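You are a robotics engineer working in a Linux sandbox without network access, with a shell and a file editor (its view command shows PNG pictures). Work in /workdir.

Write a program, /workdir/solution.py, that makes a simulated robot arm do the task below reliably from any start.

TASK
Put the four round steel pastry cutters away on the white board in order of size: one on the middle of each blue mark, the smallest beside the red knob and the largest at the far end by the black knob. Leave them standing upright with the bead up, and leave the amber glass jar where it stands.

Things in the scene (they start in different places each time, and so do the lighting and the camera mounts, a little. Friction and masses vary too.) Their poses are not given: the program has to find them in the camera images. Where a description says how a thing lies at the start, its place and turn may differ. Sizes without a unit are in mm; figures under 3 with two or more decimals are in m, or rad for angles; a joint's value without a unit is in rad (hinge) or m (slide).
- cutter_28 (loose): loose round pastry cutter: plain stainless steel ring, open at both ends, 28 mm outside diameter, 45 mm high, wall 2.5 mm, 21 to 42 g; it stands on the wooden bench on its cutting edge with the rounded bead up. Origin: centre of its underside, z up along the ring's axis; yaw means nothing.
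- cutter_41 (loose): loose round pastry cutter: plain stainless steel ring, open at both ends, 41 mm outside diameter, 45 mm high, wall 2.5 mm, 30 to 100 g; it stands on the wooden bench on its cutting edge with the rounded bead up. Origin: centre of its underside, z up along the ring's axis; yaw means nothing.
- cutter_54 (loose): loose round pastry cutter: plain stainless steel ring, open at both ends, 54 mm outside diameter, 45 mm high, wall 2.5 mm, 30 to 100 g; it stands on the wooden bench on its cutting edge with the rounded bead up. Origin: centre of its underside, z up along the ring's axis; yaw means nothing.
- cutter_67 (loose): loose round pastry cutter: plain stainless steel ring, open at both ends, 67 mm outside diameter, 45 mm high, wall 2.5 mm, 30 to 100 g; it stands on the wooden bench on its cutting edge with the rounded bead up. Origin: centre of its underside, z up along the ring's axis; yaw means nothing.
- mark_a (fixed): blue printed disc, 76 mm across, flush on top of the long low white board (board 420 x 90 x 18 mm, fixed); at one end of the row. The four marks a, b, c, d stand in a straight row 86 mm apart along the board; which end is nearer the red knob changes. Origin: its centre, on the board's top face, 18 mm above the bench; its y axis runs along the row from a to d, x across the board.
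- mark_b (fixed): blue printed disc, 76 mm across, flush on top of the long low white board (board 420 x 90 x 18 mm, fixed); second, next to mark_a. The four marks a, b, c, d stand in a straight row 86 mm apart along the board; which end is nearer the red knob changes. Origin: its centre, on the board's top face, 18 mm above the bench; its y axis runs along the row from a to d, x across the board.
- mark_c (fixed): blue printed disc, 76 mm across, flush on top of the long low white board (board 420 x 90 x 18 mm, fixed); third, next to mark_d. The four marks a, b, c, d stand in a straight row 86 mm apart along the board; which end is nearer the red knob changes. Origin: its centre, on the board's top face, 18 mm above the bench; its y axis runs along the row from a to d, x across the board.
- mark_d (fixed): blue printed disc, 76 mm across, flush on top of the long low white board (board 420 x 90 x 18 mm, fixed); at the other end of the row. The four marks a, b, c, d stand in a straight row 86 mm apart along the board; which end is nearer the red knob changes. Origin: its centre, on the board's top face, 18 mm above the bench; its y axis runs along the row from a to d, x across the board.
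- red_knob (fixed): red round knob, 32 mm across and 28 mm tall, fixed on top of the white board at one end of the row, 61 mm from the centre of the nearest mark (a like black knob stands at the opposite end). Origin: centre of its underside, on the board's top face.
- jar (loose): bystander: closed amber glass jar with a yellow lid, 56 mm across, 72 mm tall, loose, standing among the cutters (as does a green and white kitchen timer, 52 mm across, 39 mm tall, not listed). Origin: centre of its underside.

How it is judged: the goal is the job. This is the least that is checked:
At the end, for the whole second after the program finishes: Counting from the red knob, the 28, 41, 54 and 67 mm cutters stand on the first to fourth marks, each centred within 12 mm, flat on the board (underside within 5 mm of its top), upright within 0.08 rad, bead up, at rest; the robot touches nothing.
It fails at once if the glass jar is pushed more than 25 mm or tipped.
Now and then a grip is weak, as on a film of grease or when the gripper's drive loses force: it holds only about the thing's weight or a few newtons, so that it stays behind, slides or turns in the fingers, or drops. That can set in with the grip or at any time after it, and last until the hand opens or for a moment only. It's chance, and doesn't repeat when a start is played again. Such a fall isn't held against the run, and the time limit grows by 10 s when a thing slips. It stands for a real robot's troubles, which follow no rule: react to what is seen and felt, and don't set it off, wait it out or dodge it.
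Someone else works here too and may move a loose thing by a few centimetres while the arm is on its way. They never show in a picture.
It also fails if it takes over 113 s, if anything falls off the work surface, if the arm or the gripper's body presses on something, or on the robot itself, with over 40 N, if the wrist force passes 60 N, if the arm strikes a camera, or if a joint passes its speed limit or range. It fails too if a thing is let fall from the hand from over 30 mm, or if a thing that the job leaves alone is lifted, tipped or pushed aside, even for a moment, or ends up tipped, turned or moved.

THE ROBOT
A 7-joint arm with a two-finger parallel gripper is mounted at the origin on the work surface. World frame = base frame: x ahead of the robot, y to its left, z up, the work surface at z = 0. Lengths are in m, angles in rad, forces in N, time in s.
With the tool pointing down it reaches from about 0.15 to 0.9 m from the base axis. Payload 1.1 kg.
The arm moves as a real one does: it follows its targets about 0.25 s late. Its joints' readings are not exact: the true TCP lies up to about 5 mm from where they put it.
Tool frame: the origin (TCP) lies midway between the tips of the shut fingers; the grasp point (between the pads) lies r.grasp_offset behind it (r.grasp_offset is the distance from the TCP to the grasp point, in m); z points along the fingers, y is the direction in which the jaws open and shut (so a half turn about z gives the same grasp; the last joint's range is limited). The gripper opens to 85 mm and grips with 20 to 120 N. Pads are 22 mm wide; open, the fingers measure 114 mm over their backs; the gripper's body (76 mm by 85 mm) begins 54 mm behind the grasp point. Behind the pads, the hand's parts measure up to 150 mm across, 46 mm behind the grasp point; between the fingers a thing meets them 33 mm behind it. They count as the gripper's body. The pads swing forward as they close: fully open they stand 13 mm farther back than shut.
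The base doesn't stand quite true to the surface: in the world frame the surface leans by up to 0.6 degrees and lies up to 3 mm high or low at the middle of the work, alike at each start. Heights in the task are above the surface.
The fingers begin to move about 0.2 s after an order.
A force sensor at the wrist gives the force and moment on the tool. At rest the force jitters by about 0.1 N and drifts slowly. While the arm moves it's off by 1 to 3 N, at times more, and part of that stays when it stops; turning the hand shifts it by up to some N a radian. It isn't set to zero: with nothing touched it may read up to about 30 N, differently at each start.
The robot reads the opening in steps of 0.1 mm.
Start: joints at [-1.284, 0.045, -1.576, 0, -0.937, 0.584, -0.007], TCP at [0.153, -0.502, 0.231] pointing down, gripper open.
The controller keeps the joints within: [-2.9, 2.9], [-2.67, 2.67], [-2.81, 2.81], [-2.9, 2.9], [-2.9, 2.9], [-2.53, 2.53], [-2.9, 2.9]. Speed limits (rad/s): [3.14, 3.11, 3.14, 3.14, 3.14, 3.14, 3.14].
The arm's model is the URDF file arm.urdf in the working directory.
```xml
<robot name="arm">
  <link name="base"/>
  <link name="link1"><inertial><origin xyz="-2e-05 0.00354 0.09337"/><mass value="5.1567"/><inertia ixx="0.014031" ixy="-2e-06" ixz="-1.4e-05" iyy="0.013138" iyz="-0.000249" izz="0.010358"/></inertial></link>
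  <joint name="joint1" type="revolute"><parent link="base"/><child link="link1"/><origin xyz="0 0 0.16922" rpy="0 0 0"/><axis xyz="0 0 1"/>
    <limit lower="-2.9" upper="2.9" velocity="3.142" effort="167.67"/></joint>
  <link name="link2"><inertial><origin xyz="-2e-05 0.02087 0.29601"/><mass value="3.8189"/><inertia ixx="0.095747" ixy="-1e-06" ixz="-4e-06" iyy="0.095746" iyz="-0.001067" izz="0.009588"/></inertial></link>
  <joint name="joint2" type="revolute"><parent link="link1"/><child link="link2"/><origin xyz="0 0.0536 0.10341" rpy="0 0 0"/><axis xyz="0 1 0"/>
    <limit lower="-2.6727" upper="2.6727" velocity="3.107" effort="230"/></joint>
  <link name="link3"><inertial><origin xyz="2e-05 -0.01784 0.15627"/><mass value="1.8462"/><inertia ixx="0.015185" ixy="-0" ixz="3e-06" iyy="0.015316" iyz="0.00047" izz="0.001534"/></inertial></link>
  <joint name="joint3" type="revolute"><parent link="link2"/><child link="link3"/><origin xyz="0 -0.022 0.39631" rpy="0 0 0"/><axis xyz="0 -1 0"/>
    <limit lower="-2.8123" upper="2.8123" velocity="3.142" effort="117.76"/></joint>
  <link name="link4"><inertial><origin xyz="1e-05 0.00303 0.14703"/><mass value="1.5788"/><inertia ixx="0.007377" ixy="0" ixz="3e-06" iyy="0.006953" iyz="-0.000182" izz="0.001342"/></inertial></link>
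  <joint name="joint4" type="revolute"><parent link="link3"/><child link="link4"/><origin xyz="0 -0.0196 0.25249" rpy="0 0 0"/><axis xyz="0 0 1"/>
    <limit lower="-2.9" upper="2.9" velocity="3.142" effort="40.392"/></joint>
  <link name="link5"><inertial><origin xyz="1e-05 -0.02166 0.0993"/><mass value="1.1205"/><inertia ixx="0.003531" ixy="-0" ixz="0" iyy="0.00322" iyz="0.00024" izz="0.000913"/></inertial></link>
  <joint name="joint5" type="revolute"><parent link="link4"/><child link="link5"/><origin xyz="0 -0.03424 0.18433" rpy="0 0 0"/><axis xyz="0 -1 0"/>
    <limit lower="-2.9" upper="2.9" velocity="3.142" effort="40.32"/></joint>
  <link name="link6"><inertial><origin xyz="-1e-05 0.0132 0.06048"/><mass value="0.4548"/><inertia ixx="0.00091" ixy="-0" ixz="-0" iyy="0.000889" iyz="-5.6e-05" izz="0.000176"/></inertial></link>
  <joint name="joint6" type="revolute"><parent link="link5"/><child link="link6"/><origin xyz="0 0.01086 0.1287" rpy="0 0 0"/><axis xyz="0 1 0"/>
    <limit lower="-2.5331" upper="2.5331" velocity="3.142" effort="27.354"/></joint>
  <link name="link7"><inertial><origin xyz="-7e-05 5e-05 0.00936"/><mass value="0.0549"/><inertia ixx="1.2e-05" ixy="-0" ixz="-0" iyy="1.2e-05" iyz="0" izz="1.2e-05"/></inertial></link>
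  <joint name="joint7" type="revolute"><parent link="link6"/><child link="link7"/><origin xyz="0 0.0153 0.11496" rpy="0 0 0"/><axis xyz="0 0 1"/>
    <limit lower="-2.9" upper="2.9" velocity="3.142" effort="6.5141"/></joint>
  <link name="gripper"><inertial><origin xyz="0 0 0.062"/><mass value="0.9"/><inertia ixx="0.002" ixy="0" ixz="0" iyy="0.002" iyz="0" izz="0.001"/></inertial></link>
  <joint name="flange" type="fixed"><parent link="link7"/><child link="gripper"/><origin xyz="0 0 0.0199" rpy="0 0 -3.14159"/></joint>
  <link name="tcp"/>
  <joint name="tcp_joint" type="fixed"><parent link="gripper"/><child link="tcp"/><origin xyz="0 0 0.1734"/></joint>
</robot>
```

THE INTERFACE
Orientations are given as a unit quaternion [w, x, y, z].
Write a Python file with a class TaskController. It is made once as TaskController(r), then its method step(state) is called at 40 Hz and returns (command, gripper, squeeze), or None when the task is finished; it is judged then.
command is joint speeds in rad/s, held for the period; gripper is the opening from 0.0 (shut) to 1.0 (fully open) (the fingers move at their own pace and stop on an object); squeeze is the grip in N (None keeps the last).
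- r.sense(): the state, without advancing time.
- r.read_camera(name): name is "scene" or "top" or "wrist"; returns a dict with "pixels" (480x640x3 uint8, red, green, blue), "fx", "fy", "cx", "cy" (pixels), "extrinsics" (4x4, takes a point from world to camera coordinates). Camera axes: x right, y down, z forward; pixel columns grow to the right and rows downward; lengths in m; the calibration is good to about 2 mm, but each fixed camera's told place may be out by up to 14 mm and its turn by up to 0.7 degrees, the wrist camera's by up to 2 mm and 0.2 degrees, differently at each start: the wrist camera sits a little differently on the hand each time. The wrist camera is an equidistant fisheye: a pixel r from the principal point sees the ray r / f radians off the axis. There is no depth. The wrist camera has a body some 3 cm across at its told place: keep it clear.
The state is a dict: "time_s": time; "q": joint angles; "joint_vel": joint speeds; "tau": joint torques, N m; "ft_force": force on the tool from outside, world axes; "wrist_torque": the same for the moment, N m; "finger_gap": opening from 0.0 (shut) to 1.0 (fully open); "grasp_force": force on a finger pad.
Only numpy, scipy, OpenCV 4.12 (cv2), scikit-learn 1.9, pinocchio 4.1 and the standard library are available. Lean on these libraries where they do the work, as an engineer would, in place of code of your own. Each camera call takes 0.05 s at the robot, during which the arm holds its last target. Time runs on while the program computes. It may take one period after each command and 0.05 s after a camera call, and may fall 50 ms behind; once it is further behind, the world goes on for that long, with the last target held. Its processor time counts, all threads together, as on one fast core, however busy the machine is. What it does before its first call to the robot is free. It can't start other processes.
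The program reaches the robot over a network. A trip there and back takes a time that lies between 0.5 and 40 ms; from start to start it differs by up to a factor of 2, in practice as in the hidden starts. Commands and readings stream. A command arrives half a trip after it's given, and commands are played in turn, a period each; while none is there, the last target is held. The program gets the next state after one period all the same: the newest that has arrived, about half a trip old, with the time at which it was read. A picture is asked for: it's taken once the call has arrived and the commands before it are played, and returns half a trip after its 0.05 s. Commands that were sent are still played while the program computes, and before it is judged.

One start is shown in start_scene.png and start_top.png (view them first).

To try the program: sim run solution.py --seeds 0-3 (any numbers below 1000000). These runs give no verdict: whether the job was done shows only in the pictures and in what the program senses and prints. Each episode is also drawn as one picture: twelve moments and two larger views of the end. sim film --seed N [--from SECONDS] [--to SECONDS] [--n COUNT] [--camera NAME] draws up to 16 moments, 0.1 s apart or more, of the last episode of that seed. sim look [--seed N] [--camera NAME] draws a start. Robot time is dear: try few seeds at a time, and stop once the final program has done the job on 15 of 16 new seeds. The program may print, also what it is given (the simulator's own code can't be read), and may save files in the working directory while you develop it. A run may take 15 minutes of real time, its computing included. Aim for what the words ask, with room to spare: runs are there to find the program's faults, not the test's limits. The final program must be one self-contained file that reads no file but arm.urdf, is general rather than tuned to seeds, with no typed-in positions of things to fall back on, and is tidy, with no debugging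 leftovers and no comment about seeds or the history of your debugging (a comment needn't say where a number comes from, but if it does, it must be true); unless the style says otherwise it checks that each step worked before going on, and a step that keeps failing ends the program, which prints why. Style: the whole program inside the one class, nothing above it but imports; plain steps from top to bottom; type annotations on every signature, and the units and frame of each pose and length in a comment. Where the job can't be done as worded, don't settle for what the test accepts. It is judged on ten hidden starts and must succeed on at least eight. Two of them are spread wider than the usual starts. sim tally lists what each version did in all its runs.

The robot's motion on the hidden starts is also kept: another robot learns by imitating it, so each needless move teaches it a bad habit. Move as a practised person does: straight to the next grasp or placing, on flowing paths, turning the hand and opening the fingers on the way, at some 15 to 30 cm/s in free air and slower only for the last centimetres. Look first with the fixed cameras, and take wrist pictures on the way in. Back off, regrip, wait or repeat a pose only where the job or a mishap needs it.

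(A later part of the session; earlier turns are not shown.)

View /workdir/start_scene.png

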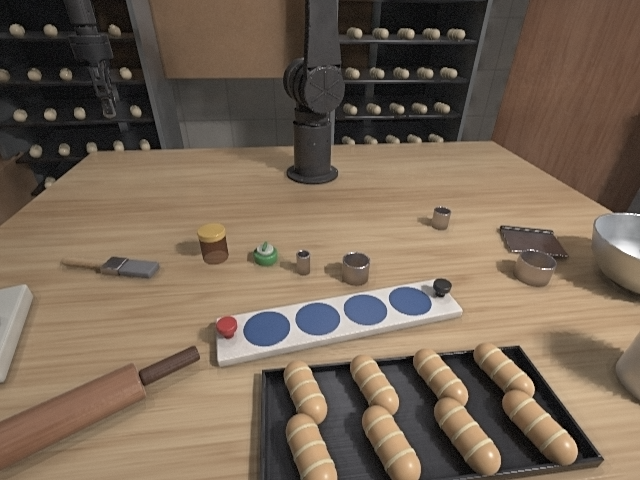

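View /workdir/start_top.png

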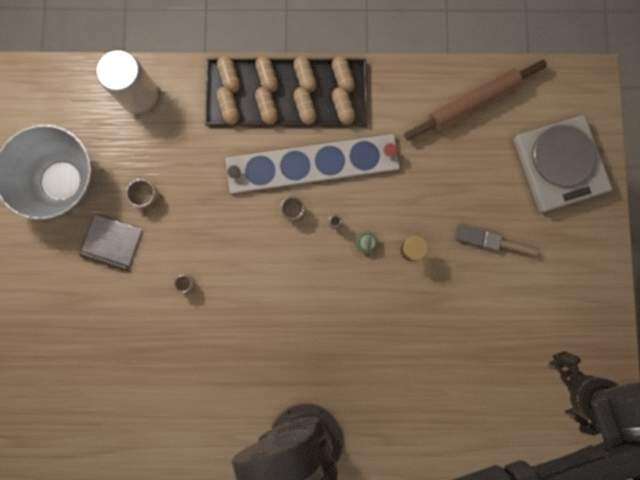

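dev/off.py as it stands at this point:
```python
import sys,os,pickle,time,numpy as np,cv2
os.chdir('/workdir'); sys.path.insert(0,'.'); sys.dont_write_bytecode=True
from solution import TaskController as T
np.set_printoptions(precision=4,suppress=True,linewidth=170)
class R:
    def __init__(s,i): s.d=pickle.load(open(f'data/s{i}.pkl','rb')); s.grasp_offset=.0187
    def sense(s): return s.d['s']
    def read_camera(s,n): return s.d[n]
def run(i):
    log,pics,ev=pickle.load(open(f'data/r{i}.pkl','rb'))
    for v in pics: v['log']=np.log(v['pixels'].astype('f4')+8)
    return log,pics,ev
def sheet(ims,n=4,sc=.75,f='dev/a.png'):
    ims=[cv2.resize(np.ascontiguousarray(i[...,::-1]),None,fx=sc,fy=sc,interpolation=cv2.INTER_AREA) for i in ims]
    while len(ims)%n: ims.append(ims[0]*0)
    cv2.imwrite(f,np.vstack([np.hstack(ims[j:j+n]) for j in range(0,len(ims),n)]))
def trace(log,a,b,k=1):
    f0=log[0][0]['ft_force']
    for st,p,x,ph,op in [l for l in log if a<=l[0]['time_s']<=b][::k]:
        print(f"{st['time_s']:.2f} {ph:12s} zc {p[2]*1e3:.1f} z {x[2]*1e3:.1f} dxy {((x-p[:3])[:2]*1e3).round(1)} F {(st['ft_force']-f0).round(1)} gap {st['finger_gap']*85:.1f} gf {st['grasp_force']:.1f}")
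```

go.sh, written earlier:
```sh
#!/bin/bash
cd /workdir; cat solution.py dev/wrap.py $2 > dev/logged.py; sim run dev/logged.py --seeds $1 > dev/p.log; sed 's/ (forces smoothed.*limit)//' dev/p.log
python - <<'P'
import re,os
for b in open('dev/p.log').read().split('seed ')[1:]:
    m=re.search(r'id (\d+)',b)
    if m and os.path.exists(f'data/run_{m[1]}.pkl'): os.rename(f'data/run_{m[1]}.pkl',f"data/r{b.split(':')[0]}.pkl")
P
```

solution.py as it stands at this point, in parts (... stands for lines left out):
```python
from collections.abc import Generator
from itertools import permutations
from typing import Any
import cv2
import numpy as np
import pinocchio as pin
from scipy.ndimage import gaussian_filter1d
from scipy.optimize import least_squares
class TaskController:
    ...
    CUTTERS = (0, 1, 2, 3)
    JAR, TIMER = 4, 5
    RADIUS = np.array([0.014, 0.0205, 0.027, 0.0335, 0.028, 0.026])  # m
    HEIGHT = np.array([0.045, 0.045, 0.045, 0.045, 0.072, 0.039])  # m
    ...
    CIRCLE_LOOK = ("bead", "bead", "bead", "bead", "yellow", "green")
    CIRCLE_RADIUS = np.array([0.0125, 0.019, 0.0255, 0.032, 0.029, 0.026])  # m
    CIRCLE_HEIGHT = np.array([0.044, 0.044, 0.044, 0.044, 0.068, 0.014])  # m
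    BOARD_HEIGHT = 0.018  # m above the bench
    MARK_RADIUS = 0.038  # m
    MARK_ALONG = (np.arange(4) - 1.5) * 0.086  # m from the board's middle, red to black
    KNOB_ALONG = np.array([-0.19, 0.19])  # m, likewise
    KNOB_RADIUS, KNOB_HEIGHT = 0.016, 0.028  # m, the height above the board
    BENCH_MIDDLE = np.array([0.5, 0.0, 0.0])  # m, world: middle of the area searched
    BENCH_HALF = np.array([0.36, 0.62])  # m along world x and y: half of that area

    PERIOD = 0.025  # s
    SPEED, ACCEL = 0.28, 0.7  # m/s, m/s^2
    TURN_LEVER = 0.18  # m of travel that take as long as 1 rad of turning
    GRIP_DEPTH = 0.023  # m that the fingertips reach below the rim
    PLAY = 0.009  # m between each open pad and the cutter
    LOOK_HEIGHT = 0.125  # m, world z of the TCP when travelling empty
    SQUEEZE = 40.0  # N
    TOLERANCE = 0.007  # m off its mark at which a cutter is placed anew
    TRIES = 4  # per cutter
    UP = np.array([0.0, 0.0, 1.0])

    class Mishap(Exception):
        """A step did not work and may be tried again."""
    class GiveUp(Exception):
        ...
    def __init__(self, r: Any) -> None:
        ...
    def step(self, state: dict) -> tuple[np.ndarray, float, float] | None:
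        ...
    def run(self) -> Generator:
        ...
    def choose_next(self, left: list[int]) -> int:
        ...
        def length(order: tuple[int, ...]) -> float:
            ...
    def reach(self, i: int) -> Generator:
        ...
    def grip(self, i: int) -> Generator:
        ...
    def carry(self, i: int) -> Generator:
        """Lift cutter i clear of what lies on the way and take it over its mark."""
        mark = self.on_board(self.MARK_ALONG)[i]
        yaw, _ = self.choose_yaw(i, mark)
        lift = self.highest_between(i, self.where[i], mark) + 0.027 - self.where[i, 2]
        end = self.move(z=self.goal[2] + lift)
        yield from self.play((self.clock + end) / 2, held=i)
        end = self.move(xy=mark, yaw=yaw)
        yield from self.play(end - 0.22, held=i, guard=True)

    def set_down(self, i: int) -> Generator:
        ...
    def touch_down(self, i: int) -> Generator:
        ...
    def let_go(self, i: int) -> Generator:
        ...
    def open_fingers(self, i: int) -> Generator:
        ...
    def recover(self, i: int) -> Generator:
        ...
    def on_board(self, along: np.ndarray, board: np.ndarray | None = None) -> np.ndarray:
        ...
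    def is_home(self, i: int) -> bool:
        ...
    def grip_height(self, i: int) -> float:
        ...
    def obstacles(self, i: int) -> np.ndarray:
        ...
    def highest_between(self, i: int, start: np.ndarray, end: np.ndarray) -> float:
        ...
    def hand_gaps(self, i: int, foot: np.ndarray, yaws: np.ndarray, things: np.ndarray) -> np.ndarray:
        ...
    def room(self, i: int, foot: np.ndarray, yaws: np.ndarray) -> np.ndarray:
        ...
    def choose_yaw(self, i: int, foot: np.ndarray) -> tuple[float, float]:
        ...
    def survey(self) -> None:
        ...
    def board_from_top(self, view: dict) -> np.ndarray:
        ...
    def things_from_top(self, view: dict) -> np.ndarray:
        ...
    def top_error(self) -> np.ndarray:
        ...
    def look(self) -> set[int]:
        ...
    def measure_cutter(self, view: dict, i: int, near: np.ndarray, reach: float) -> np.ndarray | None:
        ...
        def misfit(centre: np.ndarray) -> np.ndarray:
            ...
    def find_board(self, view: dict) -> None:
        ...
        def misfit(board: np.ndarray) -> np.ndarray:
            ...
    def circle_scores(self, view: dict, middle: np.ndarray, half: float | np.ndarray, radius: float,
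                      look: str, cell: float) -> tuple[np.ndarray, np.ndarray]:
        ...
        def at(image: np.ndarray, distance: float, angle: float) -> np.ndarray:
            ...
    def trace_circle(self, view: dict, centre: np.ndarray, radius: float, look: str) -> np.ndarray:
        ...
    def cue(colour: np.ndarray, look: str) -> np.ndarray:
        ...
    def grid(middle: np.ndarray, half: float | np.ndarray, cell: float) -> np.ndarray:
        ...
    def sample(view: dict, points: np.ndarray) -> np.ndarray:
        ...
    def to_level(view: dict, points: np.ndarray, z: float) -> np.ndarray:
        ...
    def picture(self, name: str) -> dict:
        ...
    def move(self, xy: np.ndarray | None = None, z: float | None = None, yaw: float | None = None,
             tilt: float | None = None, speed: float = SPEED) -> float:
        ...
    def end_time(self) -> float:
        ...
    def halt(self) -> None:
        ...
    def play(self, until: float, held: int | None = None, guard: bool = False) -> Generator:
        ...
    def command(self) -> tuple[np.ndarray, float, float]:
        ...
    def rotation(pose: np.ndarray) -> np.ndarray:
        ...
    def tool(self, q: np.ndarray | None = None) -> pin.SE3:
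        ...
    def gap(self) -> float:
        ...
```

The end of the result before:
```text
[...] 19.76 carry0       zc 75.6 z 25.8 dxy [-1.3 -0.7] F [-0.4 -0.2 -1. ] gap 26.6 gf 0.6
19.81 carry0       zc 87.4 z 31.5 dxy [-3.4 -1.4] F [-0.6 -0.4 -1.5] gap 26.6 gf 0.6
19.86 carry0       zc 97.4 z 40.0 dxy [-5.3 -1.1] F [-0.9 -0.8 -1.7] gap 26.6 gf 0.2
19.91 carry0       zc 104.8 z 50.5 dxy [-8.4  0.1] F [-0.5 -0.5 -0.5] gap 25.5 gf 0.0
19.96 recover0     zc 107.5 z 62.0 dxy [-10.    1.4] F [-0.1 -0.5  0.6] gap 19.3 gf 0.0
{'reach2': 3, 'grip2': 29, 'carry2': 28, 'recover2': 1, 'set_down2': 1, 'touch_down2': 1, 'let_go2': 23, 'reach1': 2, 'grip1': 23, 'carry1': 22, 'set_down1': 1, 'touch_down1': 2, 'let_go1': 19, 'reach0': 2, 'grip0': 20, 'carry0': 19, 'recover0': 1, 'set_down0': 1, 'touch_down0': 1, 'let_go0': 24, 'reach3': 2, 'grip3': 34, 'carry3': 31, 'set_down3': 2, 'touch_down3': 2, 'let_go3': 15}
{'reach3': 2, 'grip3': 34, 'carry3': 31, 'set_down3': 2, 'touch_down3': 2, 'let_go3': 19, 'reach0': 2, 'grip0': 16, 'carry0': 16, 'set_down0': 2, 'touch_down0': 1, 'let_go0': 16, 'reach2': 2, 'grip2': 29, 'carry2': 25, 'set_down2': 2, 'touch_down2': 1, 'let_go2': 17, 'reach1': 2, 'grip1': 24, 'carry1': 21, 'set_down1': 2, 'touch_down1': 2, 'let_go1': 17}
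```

```bash
cd /workdir; sed -i 's/SQUEEZE = 40.0/SQUEEZE = 25.0/; s/mark) + 0.027 - self/mark) + 0.02 - self/' solution.py
cat > dev/drop1.py <<'E'
L=TaskController
class TaskController(L):
    def run(s):
        s.survey(); rng=np.random.default_rng(s.id)
        for i in range(4):
            try:
                yield from s.reach(i); yield from s.grip(i)
                n=len(s.log); k=rng.uniform(.35,.8); a=s.where[i].copy(); b=s.on_board(s.MARK_ALONG)[i]
                try:
                    for c in s.carry(i):
                        if np.linalg.norm(s.pose[:2]-a[:2])>k*np.linalg.norm(b-a): s.opening=.085; break
                        yield c
                except s.Mishap: pass
                s.opening=.085
                yield from s.play(s.clock+.35); s.halt(); s.ph=f'drop{i}'
                yield from s.play(s.move(z=.2)+.6); s.picture('wrist'); s.picture('scene'); s.picture('top')
            except s.Mishap as e: print(e)
E
dev/go.sh 2-4 dev/drop1.py; cd dev; python - <<'E'
from off import *
o=[]
for s in(2,3,4):
    log,pics,ev=run(s); o+=([p['pixels'] for p in pics if p['ph'][:4]=='drop' and p['name']=='wrist']+[pics[-1]['pixels']]*4)[:4]+[pics[-2]['pixels']]
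sheet(o,5,.62)
print([e for e in run(1)[2] if '4: [' in e])
E
```

View /workdir/dev/a.png

```text
seed 2: ran (19.92 s, 0.32 s of it while the program computed)
  peaks: {'wrist_N': 43.63, 'joint_speed': 0.22}; upsets: ['cutter_28 was moved 19 mm at 2.2 s']
  printed:
    id 79183
      t=14.7 reach2
    the hand met something
      t=18.5 grip3
    the fingers found no firm hold
    off mm [145.8 330.8 189.5 514.2]
seed 3: ran (21.61 s, 0.28 s of it while the program computed)
  peaks: {'wrist_N': 38.77, 'joint_speed': 0.25}; upsets: ['cutter_28 was moved 25 mm at 1.5 s']
  printed:
    id 926438
      t=20.2 grip3
    the fingers found no firm hold
    off mm [129.  324.7 112.2 235.3]
seed 4: ran (28.09 s, 0.28 s of it while the program computed)
  peaks: {'wrist_N': 21.66, 'joint_speed': 0.34}
  printed:
    id 261493
    off mm [379.6 320.1 131.4 363.1]
seed 2 drawn, picture: /workdir/pics/film_30_2.png
seed 3 drawn, picture: /workdir/pics/film_30_3.png
seed 4 drawn, picture: /workdir/pics/film_30_4.png
3 run
['13.43 look reach2 {2: [0.4206, 0.3407, -0.0036], 4: [0.4221, 0.194, 0.0]} 0.012']
```

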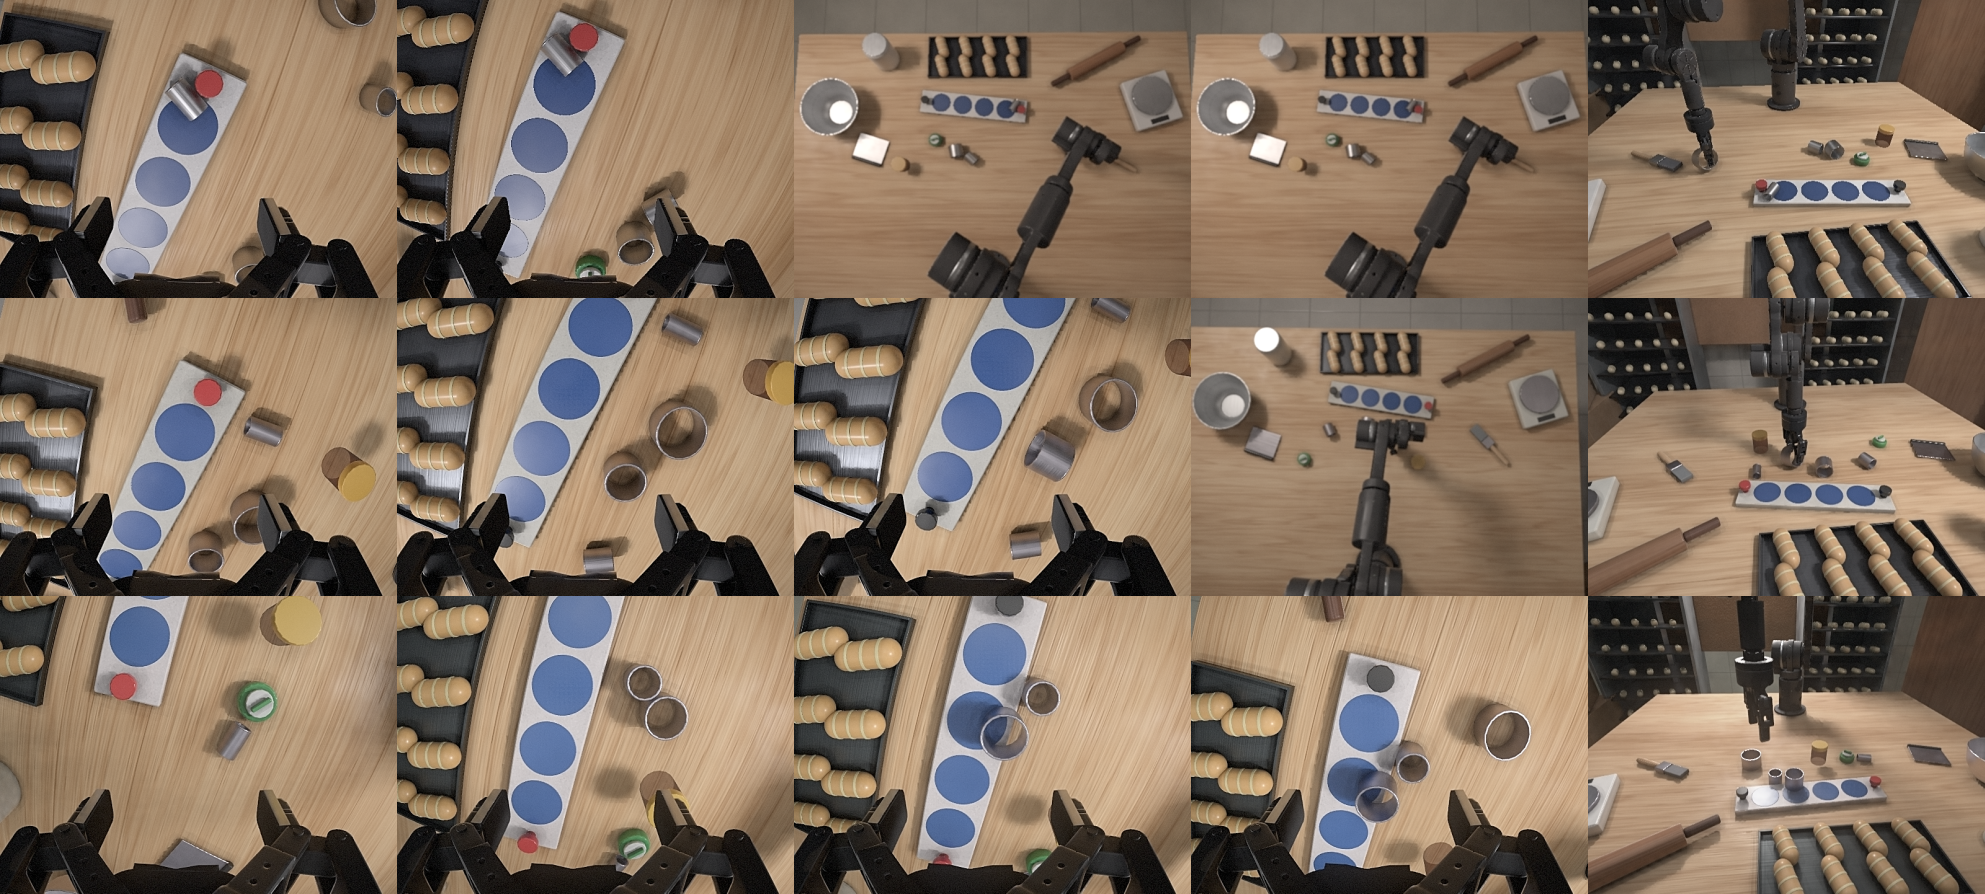

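```bash
cd /workdir/dev; python - <<'E'
from off import *
log,pics,ev=run(3); trace(log,18.8,19.6,3); print(ev[-8:])
log,pics,ev=run(2); trace(log,14.5,15.1,2); print(ev[-12:])
for s in (0,1,2,3,4):
    print(s,{l[3]:(round(l[0]['finger_gap']*85,1),round(l[0]['grasp_force'])) for l in run(s)[0] if l[3][:4]=='grip'})
o=[]
for s,k,(x,y) in((2,0,(187,100)),(2,1,(165,55)),(3,0,(263,132)),(3,1,(285,32)),(3,2,(255,155)),(3,2,(232,246)),(4,0,(233,145)),(4,2,(210,137))):
    p=[p for p in run(s)[1] if p['ph'][:4]=='drop' and p['name']=='wrist'][k]
    o.append(cv2.resize(cv2.getRectSubPix(p['pixels'],(110,110),(x/.62,y/.62)),None,fx=4,fy=4,interpolation=cv2.INTER_CUBIC))
sheet(o,4,1)
E
```

View /workdir/dev/a.png

```text
18.80 reach3       zc 116.5 z 127.2 dxy [ 7.9 11.8] F [-0.6 -0.2 -0.2] gap 85.0 gf 0.0
18.88 reach3       zc 104.0 z 125.8 dxy [0.2 8. ] F [-0.6  0.2  0. ] gap 85.0 gf 0.0
18.95 reach3       zc 88.1 z 122.3 dxy [-5.2  5.5] F [0.2 0.2 0.9] gap 85.0 gf 0.0
19.02 reach3       zc 73.3 z 115.5 dxy [-9.3  4.3] F [-0.5 -0.2  0.5] gap 85.0 gf 0.0
19.10 reach3       zc 63.3 z 106.4 dxy [-10.1   3.5] F [-0.4 -0.1  0.2] gap 85.0 gf 0.0
19.18 reach3       zc 59.0 z 94.0 dxy [-11.    3.2] F [-0.2 -0.6  0.2] gap 85.0 gf 0.0
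19.30 reach3       zc 55.4 z 73.8 dxy [-13.8   3.7] F [ 0.4  0.  -0.9] gap 85.0 gf 0.0
19.38 reach3       zc 48.2 z 66.3 dxy [-14.4   3.6] F [-0.3 -0.5 -0.5] gap 85.0 gf 0.0
19.45 reach3       zc 40.7 z 61.2 dxy [-13.9   3.3] F [-0.3 -0.  -0.2] gap 85.0 gf 0.0
19.52 reach3       zc 33.2 z 56.3 dxy [-13.1   2.9] F [ 0.9 -0.4 -0.1] gap 85.0 gf 0.0
19.60 reach3       zc 25.7 z 50.3 dxy [-12.9   2.8] F [ 0.2 -0.2  0.3] gap 85.0 gf 0.0
['14.19 look reach2 {2: [0.542, 0.0388, -0.0005], 3: [0.4972, -0.0428, 0.0002]} 0.018', '14.82 grip2', '15.22 carry2', '17.62 reach3', '18.60 look reach3 {3: [0.4978, -0.0428, -0.0001], 4: [0.4036, -0.1467, 0.0]} 0.020', '19.18 look reach3 {3: [0.498, -0.0436, 0.0005], 4: [0.3976, -0.1527, 0.0]} 0.016', '19.80 grip3', '20.20 MISHAP the fingers found no firm hold']
14.51 reach2       zc 27.3 z 51.7 dxy [-9.  -6.8] F [-0.  -0.3 -0.1] gap 72.0 gf 0.0
14.56 reach2       zc 22.3 z 47.4 dxy [-9.1 -6.8] F [-0.3  0.3 -0.2] gap 72.0 gf 0.0
14.61 reach2       zc 17.8 z 42.7 dxy [-9.2 -6.8] F [-0.   0.2  0.1] gap 72.0 gf 0.0
14.66 reach2       zc 15.6 z 37.9 dxy [-9.3 -7. ] F [0.1 0.7 0.6] gap 72.0 gf 0.0
14.71 reach3       zc 15.4 z 33.8 dxy [-8.1 -6.9] F [-0.9  0.3 38.7] gap 72.0 gf 19.4
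14.76 reach3       zc 16.0 z 32.2 dxy [-0.8 -5.2] F [ 6.9  1.4 33.6] gap 72.0 gf 16.7
14.81 reach3       zc 18.1 z 28.9 dxy [-0.5 -5.2] F [ 0.2 -0.1  0.4] gap 72.0 gf 0.0
14.86 reach3       zc 22.4 z 23.9 dxy [-5.1 -6.5] F [ 0.3  0.2 -0.5] gap 72.0 gf 0.0
14.91 reach3       zc 29.5 z 20.1 dxy [-8.7 -7.4] F [-0.9 -0.1 -0.5] gap 72.0 gf 0.0
14.96 reach3       zc 39.2 z 18.4 dxy [-10.4  -7.9] F [-0.8 -0.4 -0.7] gap 72.0 gf 0.0
15.01 reach3       zc 51.1 z 18.4 dxy [-10.4  -8. ] F [0.5 0.1 0. ] gap 72.0 gf 0.0
15.06 reach3       zc 64.5 z 19.3 dxy [-11.1  -8.3] F [ 0.5 -0.1 -0.5] gap 72.0 gf 0.0
['8.60 look reach1 {1: [0.3824, -0.1915, -0.0017]} 0.019', '9.20 grip1', '9.60 carry1', '12.47 reach2', '13.53 look reach2 {2: [0.4606, 0.1286, -0.004], 5: [0.5067, 0.2126, 0.0]} 0.015', '14.11 look reach2 {2: [0.4608, 0.1265, -0.0033]} 0.012', '14.71 MISHAP the hand met something', '14.71 reach3', '16.91 look reach3 {3: [0.479, -0.2945, 0.0007]} 0.019', '17.49 look reach3 {3: [0.4799, -0.2932, -0.0002]} 0.014', '18.12 grip3', '18.52 MISHAP the fingers found no firm hold']
0 {'grip2': (51.6, 43), 'grip1': (39.3, 40), 'grip0': (25.7, 42), 'grip3': (66.6, 41)}
1 {'grip3': (66.5, 40), 'grip0': (26.4, 39), 'grip2': (52.1, 42), 'grip1': (39.0, 41)}
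2 {'grip0': (26.5, 25), 'grip1': (39.3, 27), 'grip3': (58.7, 0)}
3 {'grip0': (26.5, 25), 'grip1': (39.4, 25), 'grip2': (52.5, 26), 'grip3': (58.7, 0)}
4 {'grip0': (27.5, 25), 'grip1': (40.5, 24), 'grip2': (53.5, 25), 'grip3': (66.0, 25)}
```

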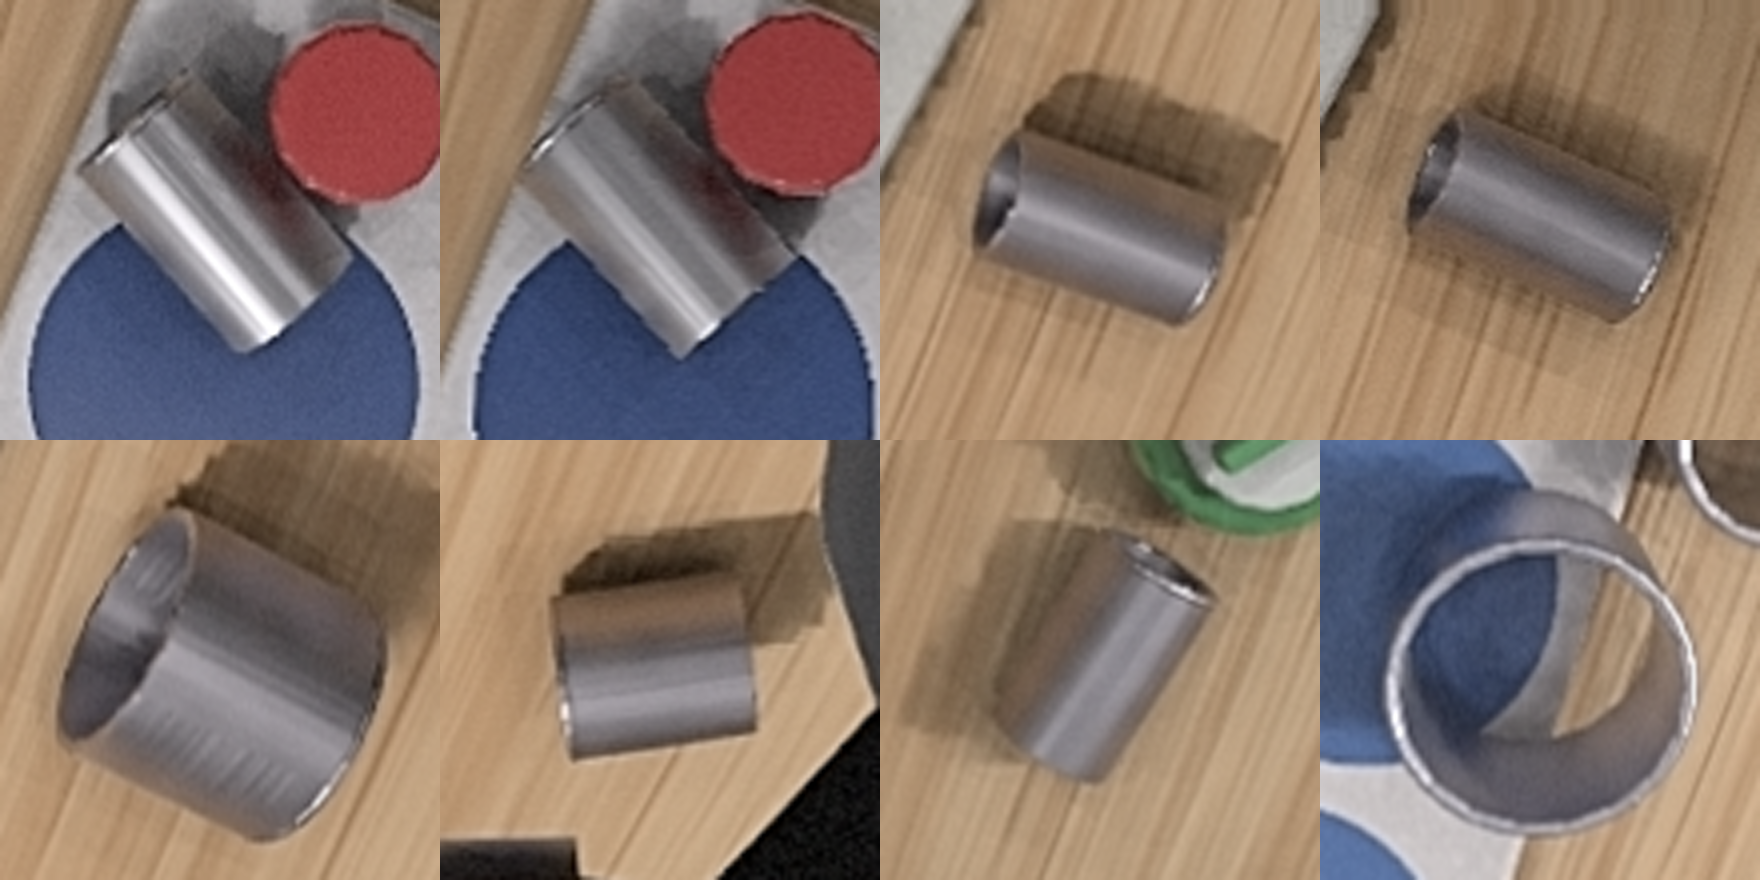

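```bash
cd /workdir/dev; python - <<'E'
from off import *
for s in (0,1,2,3,4):
    log=run(s)[0]; d={}
    for l in log:
        if l[3][:4] in('grip','drop'): d[l[3]]=((l[2]-l[1][:3])*1e3).round(1).tolist()
    print(s,d)
log=run(3)[0]; t=[l[0]['time_s'] for l in log if l[3]=='drop1'][0]
for l in log:
    if t-.3<l[0]['time_s']<t+.9: print(round(l[0]['time_s'],3),l[1][:4],l[2],l[0]['joint_vel'].round(2))
E
```

```text
0 {'grip2': [1.2, -0.2, 1.9], 'grip1': [1.0, 0.4, 2.1], 'grip0': [0.9, 0.5, 1.9], 'grip3': [1.1, 0.7, 2.2]}
1 {'grip3': [1.0, -0.7, 2.3], 'grip0': [0.9, -0.2, 2.0], 'grip2': [0.8, 0.9, 2.1], 'grip1': [1.1, -0.1, 2.0]}
2 {'grip0': [1.0, -0.1, 1.9], 'drop0': [-6.2, -0.1, -0.1], 'grip1': [-5.9, 2.2, 0.7], 'drop1': [-11.0, -6.5, -0.5], 'grip3': [-12.2, 1.1, 1.6]}
3 {'grip0': [0.8, -0.3, 2.0], 'drop0': [-4.8, -5.2, 0.0], 'grip1': [-0.9, -5.6, 1.8], 'drop1': [-6.6, 1.1, -0.3], 'grip2': [-6.2, 0.4, 2.3], 'drop2': [-12.5, 1.1, 0.3], 'grip3': [-12.8, 3.4, -0.2]}
4 {'grip0': [0.6, 0.7, 2.0], 'drop0': [-4.2, 6.0, -0.0], 'grip1': [1.4, 5.9, 2.2], 'drop1': [-4.7, 0.6, 0.1], 'grip2': [-4.1, 0.9, 2.3], 'drop2': [-10.6, 0.7, -0.1], 'grip3': [-7.6, 7.6, 2.8], 'drop3': [-14.3, -3.7, 0.3]}
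11.275 [ 0.577   0.0451  0.0855 -1.276 ] [0.5302 0.1066 0.0887] [-0.47  0.22  0.26 -0.    0.06  0.09 -0.45]
11.3 [ 0.5808  0.0393  0.0855 -1.276 ] [0.534  0.1009 0.0888] [-0.47  0.23  0.27 -0.    0.05  0.09 -0.44]
11.325 [ 0.5847  0.0334  0.0855 -1.276 ] [0.5378 0.0951 0.0889] [-0.46  0.24  0.27  0.    0.06  0.1  -0.44]
11.35 [ 0.5885  0.0276  0.0855 -1.276 ] [0.5415 0.0893 0.0889] [-0.46  0.24  0.28 -0.    0.06  0.1  -0.43]
11.375 [ 0.5924  0.0217  0.0855 -1.276 ] [0.5453 0.0835 0.089 ] [-0.45  0.25  0.29 -0.    0.06  0.1  -0.43]
11.4 [ 0.5963  0.0159  0.0855 -1.276 ] [0.5491 0.0778 0.089 ] [-0.45  0.26  0.3  -0.    0.06  0.11 -0.43]
11.425 [ 0.6001  0.01    0.0855 -1.276 ] [0.5529 0.072  0.0891] [-0.44  0.26  0.31 -0.    0.06  0.11 -0.42]
11.45 [ 0.604   0.0042  0.0855 -1.276 ] [0.5567 0.0662 0.0892] [-0.44  0.27  0.32 -0.    0.06  0.11 -0.42]
11.475 [ 0.6078 -0.0016  0.0855 -1.276 ] [0.5606 0.0605 0.0893] [-0.44  0.28  0.33 -0.    0.06  0.12 -0.41]
11.5 [ 0.6117 -0.0075  0.0855 -1.276 ] [0.5644 0.0547 0.0894] [-0.43  0.28  0.34 -0.    0.06  0.12 -0.41]
11.525 [ 0.6155 -0.0133  0.0855 -1.276 ] [0.5683 0.0489 0.0895] [-0.43  0.29  0.35 -0.    0.06  0.12 -0.4 ]
11.55 [ 0.6155 -0.0133  0.0856 -1.276 ] [0.5721 0.0431 0.0895] [-0.42  0.29  0.36 -0.    0.06  0.12 -0.4 ]
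11.575 [ 0.6155 -0.0133  0.0864 -1.276 ] [0.576  0.0374 0.0896] [-0.41  0.3   0.37  0.    0.06  0.13 -0.4 ]
11.6 [ 0.6155 -0.0133  0.0881 -1.276 ] [0.5799 0.0316 0.0897] [-0.41  0.31  0.38  0.    0.06  0.13 -0.39]
11.625 [ 0.6155 -0.0133  0.0901 -1.276 ] [0.5837 0.0258 0.0898] [-0.4   0.31  0.38 -0.    0.06  0.13 -0.37]
11.65 [ 0.6155 -0.0133  0.0921 -1.276 ] [0.5875 0.0202 0.0898] [-0.38  0.3   0.36  0.    0.06  0.12 -0.34]
11.675 [ 0.6155 -0.0133  0.0941 -1.276 ] [0.591  0.015  0.0899] [-0.34  0.27  0.34 -0.    0.05  0.11 -0.3 ]
11.7 [ 0.6155 -0.0133  0.0966 -1.276 ] [0.5941 0.0103 0.0899] [-0.3   0.24  0.3  -0.    0.04  0.1  -0.27]
11.725 [ 0.6155 -0.0133  0.0997 -1.276 ] [0.5967 0.0062 0.0901] [-0.26  0.2   0.27  0.    0.03  0.1  -0.23]
11.75 [ 0.6155 -0.0133  0.1036 -1.276 ] [0.5988 0.0027 0.0903] [-0.21  0.17  0.24  0.    0.01  0.1  -0.2 ]
11.775 [ 0.6155 -0.0133  0.1081 -1.276 ] [ 0.6005 -0.0002  0.0907] [-0.17  0.13  0.21  0.    0.    0.1  -0.17]
11.8 [ 0.6155 -0.0133  0.1133 -1.276 ] [ 0.6019 -0.0026  0.0913] [-0.14  0.1   0.18 -0.    0.    0.1  -0.14]
11.825 [ 0.6155 -0.0133  0.119  -1.276 ] [ 0.6032 -0.0045  0.0921] [-0.11  0.06  0.16 -0.   -0.    0.1  -0.12]
11.85 [ 0.6155 -0.0133  0.1252 -1.276 ] [ 0.6044 -0.0059  0.0933] [-0.09  0.03  0.15  0.   -0.    0.1  -0.1 ]
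11.875 [ 0.6155 -0.0133  0.1318 -1.276 ] [ 0.6056 -0.0071  0.0948] [-0.07  0.    0.15  0.   -0.01  0.11 -0.08]
11.9 [ 0.6155 -0.0133  0.1386 -1.276 ] [ 0.6065 -0.008   0.0967] [-0.05 -0.    0.16 -0.   -0.05  0.12 -0.07]
11.925 [ 0.6155 -0.0133  0.1455 -1.276 ] [ 0.6071 -0.0086  0.0986] [-0.04 -0.    0.17  0.   -0.09  0.14 -0.06]
11.95 [ 0.6155 -0.0133  0.1525 -1.276 ] [ 0.6072 -0.0092  0.1006] [-0.03 -0.03  0.17  0.   -0.12  0.16 -0.05]
11.975 [ 0.6155 -0.0133  0.1592 -1.276 ] [ 0.6071 -0.0096  0.1032] [-0.02 -0.06  0.18  0.   -0.14  0.18 -0.04]
12.0 [ 0.6155 -0.0133  0.1657 -1.276 ] [ 0.607  -0.0099  0.1064] [-0.02 -0.09  0.2  -0.   -0.15  0.2  -0.03]
12.025 [ 0.6155 -0.0133  0.1718 -1.276 ] [ 0.607  -0.0102  0.1102] [-0.02 -0.12  0.21 -0.   -0.16  0.21 -0.03]
12.05 [ 0.6155 -0.0133  0.1775 -1.276 ] [ 0.6071 -0.0104  0.1148] [-0.01 -0.15  0.23  0.   -0.17  0.23 -0.02]
12.075 [ 0.6155 -0.0133  0.1825 -1.276 ] [ 0.6073 -0.0106  0.1199] [-0.01 -0.17  0.25  0.   -0.17  0.24 -0.02]
12.1 [ 0.6155 -0.0133  0.1869 -1.276 ] [ 0.6077 -0.0107  0.1256] [-0.01 -0.19  0.27 -0.   -0.18  0.25 -0.01]
12.125 [ 0.6155 -0.0133  0.1906 -1.276 ] [ 0.6082 -0.0109  0.1316] [-0.01 -0.2   0.28  0.   -0.18  0.26 -0.01]
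12.15 [ 0.6155 -0.0133  0.1936 -1.276 ] [ 0.6087 -0.011   0.1378] [-0.01 -0.2   0.29 -0.   -0.18  0.26 -0.01]
12.175 [ 0.6155 -0.0133  0.1959 -1.276 ] [ 0.6092 -0.0112  0.1442] [-0.01 -0.2   0.3  -0.   -0.18  0.26 -0.01]
12.2 [ 0.6155 -0.0133  0.1977 -1.276 ] [ 0.6096 -0.0113  0.1505] [-0.01 -0.19  0.29 -0.   -0.17  0.26 -0.01]
12.225 [ 0.6155 -0.0133  0.1988 -1.276 ] [ 0.61   -0.0114  0.1566] [-0.01 -0.18  0.28 -0.   -0.17  0.25 -0.  ]
12.25 [ 0.6155 -0.0133  0.1995 -1.276 ] [ 0.6104 -0.0115  0.1625] [-0.01 -0.17  0.27  0.   -0.16  0.24 -0.  ]
12.275 [ 0.6155 -0.0133  0.1999 -1.276 ] [ 0.6106 -0.0116  0.1679] [-0.01 -0.15  0.26  0.   -0.15  0.22 -0.  ]
12.3 [ 0.6155 -0.0133  0.2    -1.276 ] [ 0.6108 -0.0117  0.1729] [-0.   -0.13  0.24  0.   -0.14  0.2  -0.  ]
12.325 [ 0.6155 -0.0133  0.2    -1.276 ] [ 0.6109 -0.0117  0.1774] [-0.   -0.12  0.21 -0.   -0.13  0.18 -0.  ]
12.35 [ 0.6155 -0.0133  0.2    -1.276 ] [ 0.611  -0.0118  0.1814] [-0.   -0.1   0.19 -0.   -0.12  0.16 -0.  ]
12.375 [ 0.6155 -0.0133  0.2    -1.276 ] [ 0.6109 -0.0118  0.1848] [-0.   -0.08  0.16 -0.   -0.11  0.14 -0.  ]
12.4 [ 0.6155 -0.0133  0.2    -1.276 ] [ 0.6108 -0.0119  0.1877] [-0.   -0.07  0.14 -0.   -0.09  0.12 -0.  ]
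12.425 [ 0.6155 -0.0133  0.2    -1.276 ] [ 0.6107 -0.012   0.1901] [-0.   -0.05  0.12 -0.   -0.08  0.1  -0.  ]
12.45 [ 0.6155 -0.0133  0.2    -1.276 ] [ 0.6105 -0.012   0.192 ] [-0.   -0.04  0.09  0.   -0.07  0.08 -0.  ]
```

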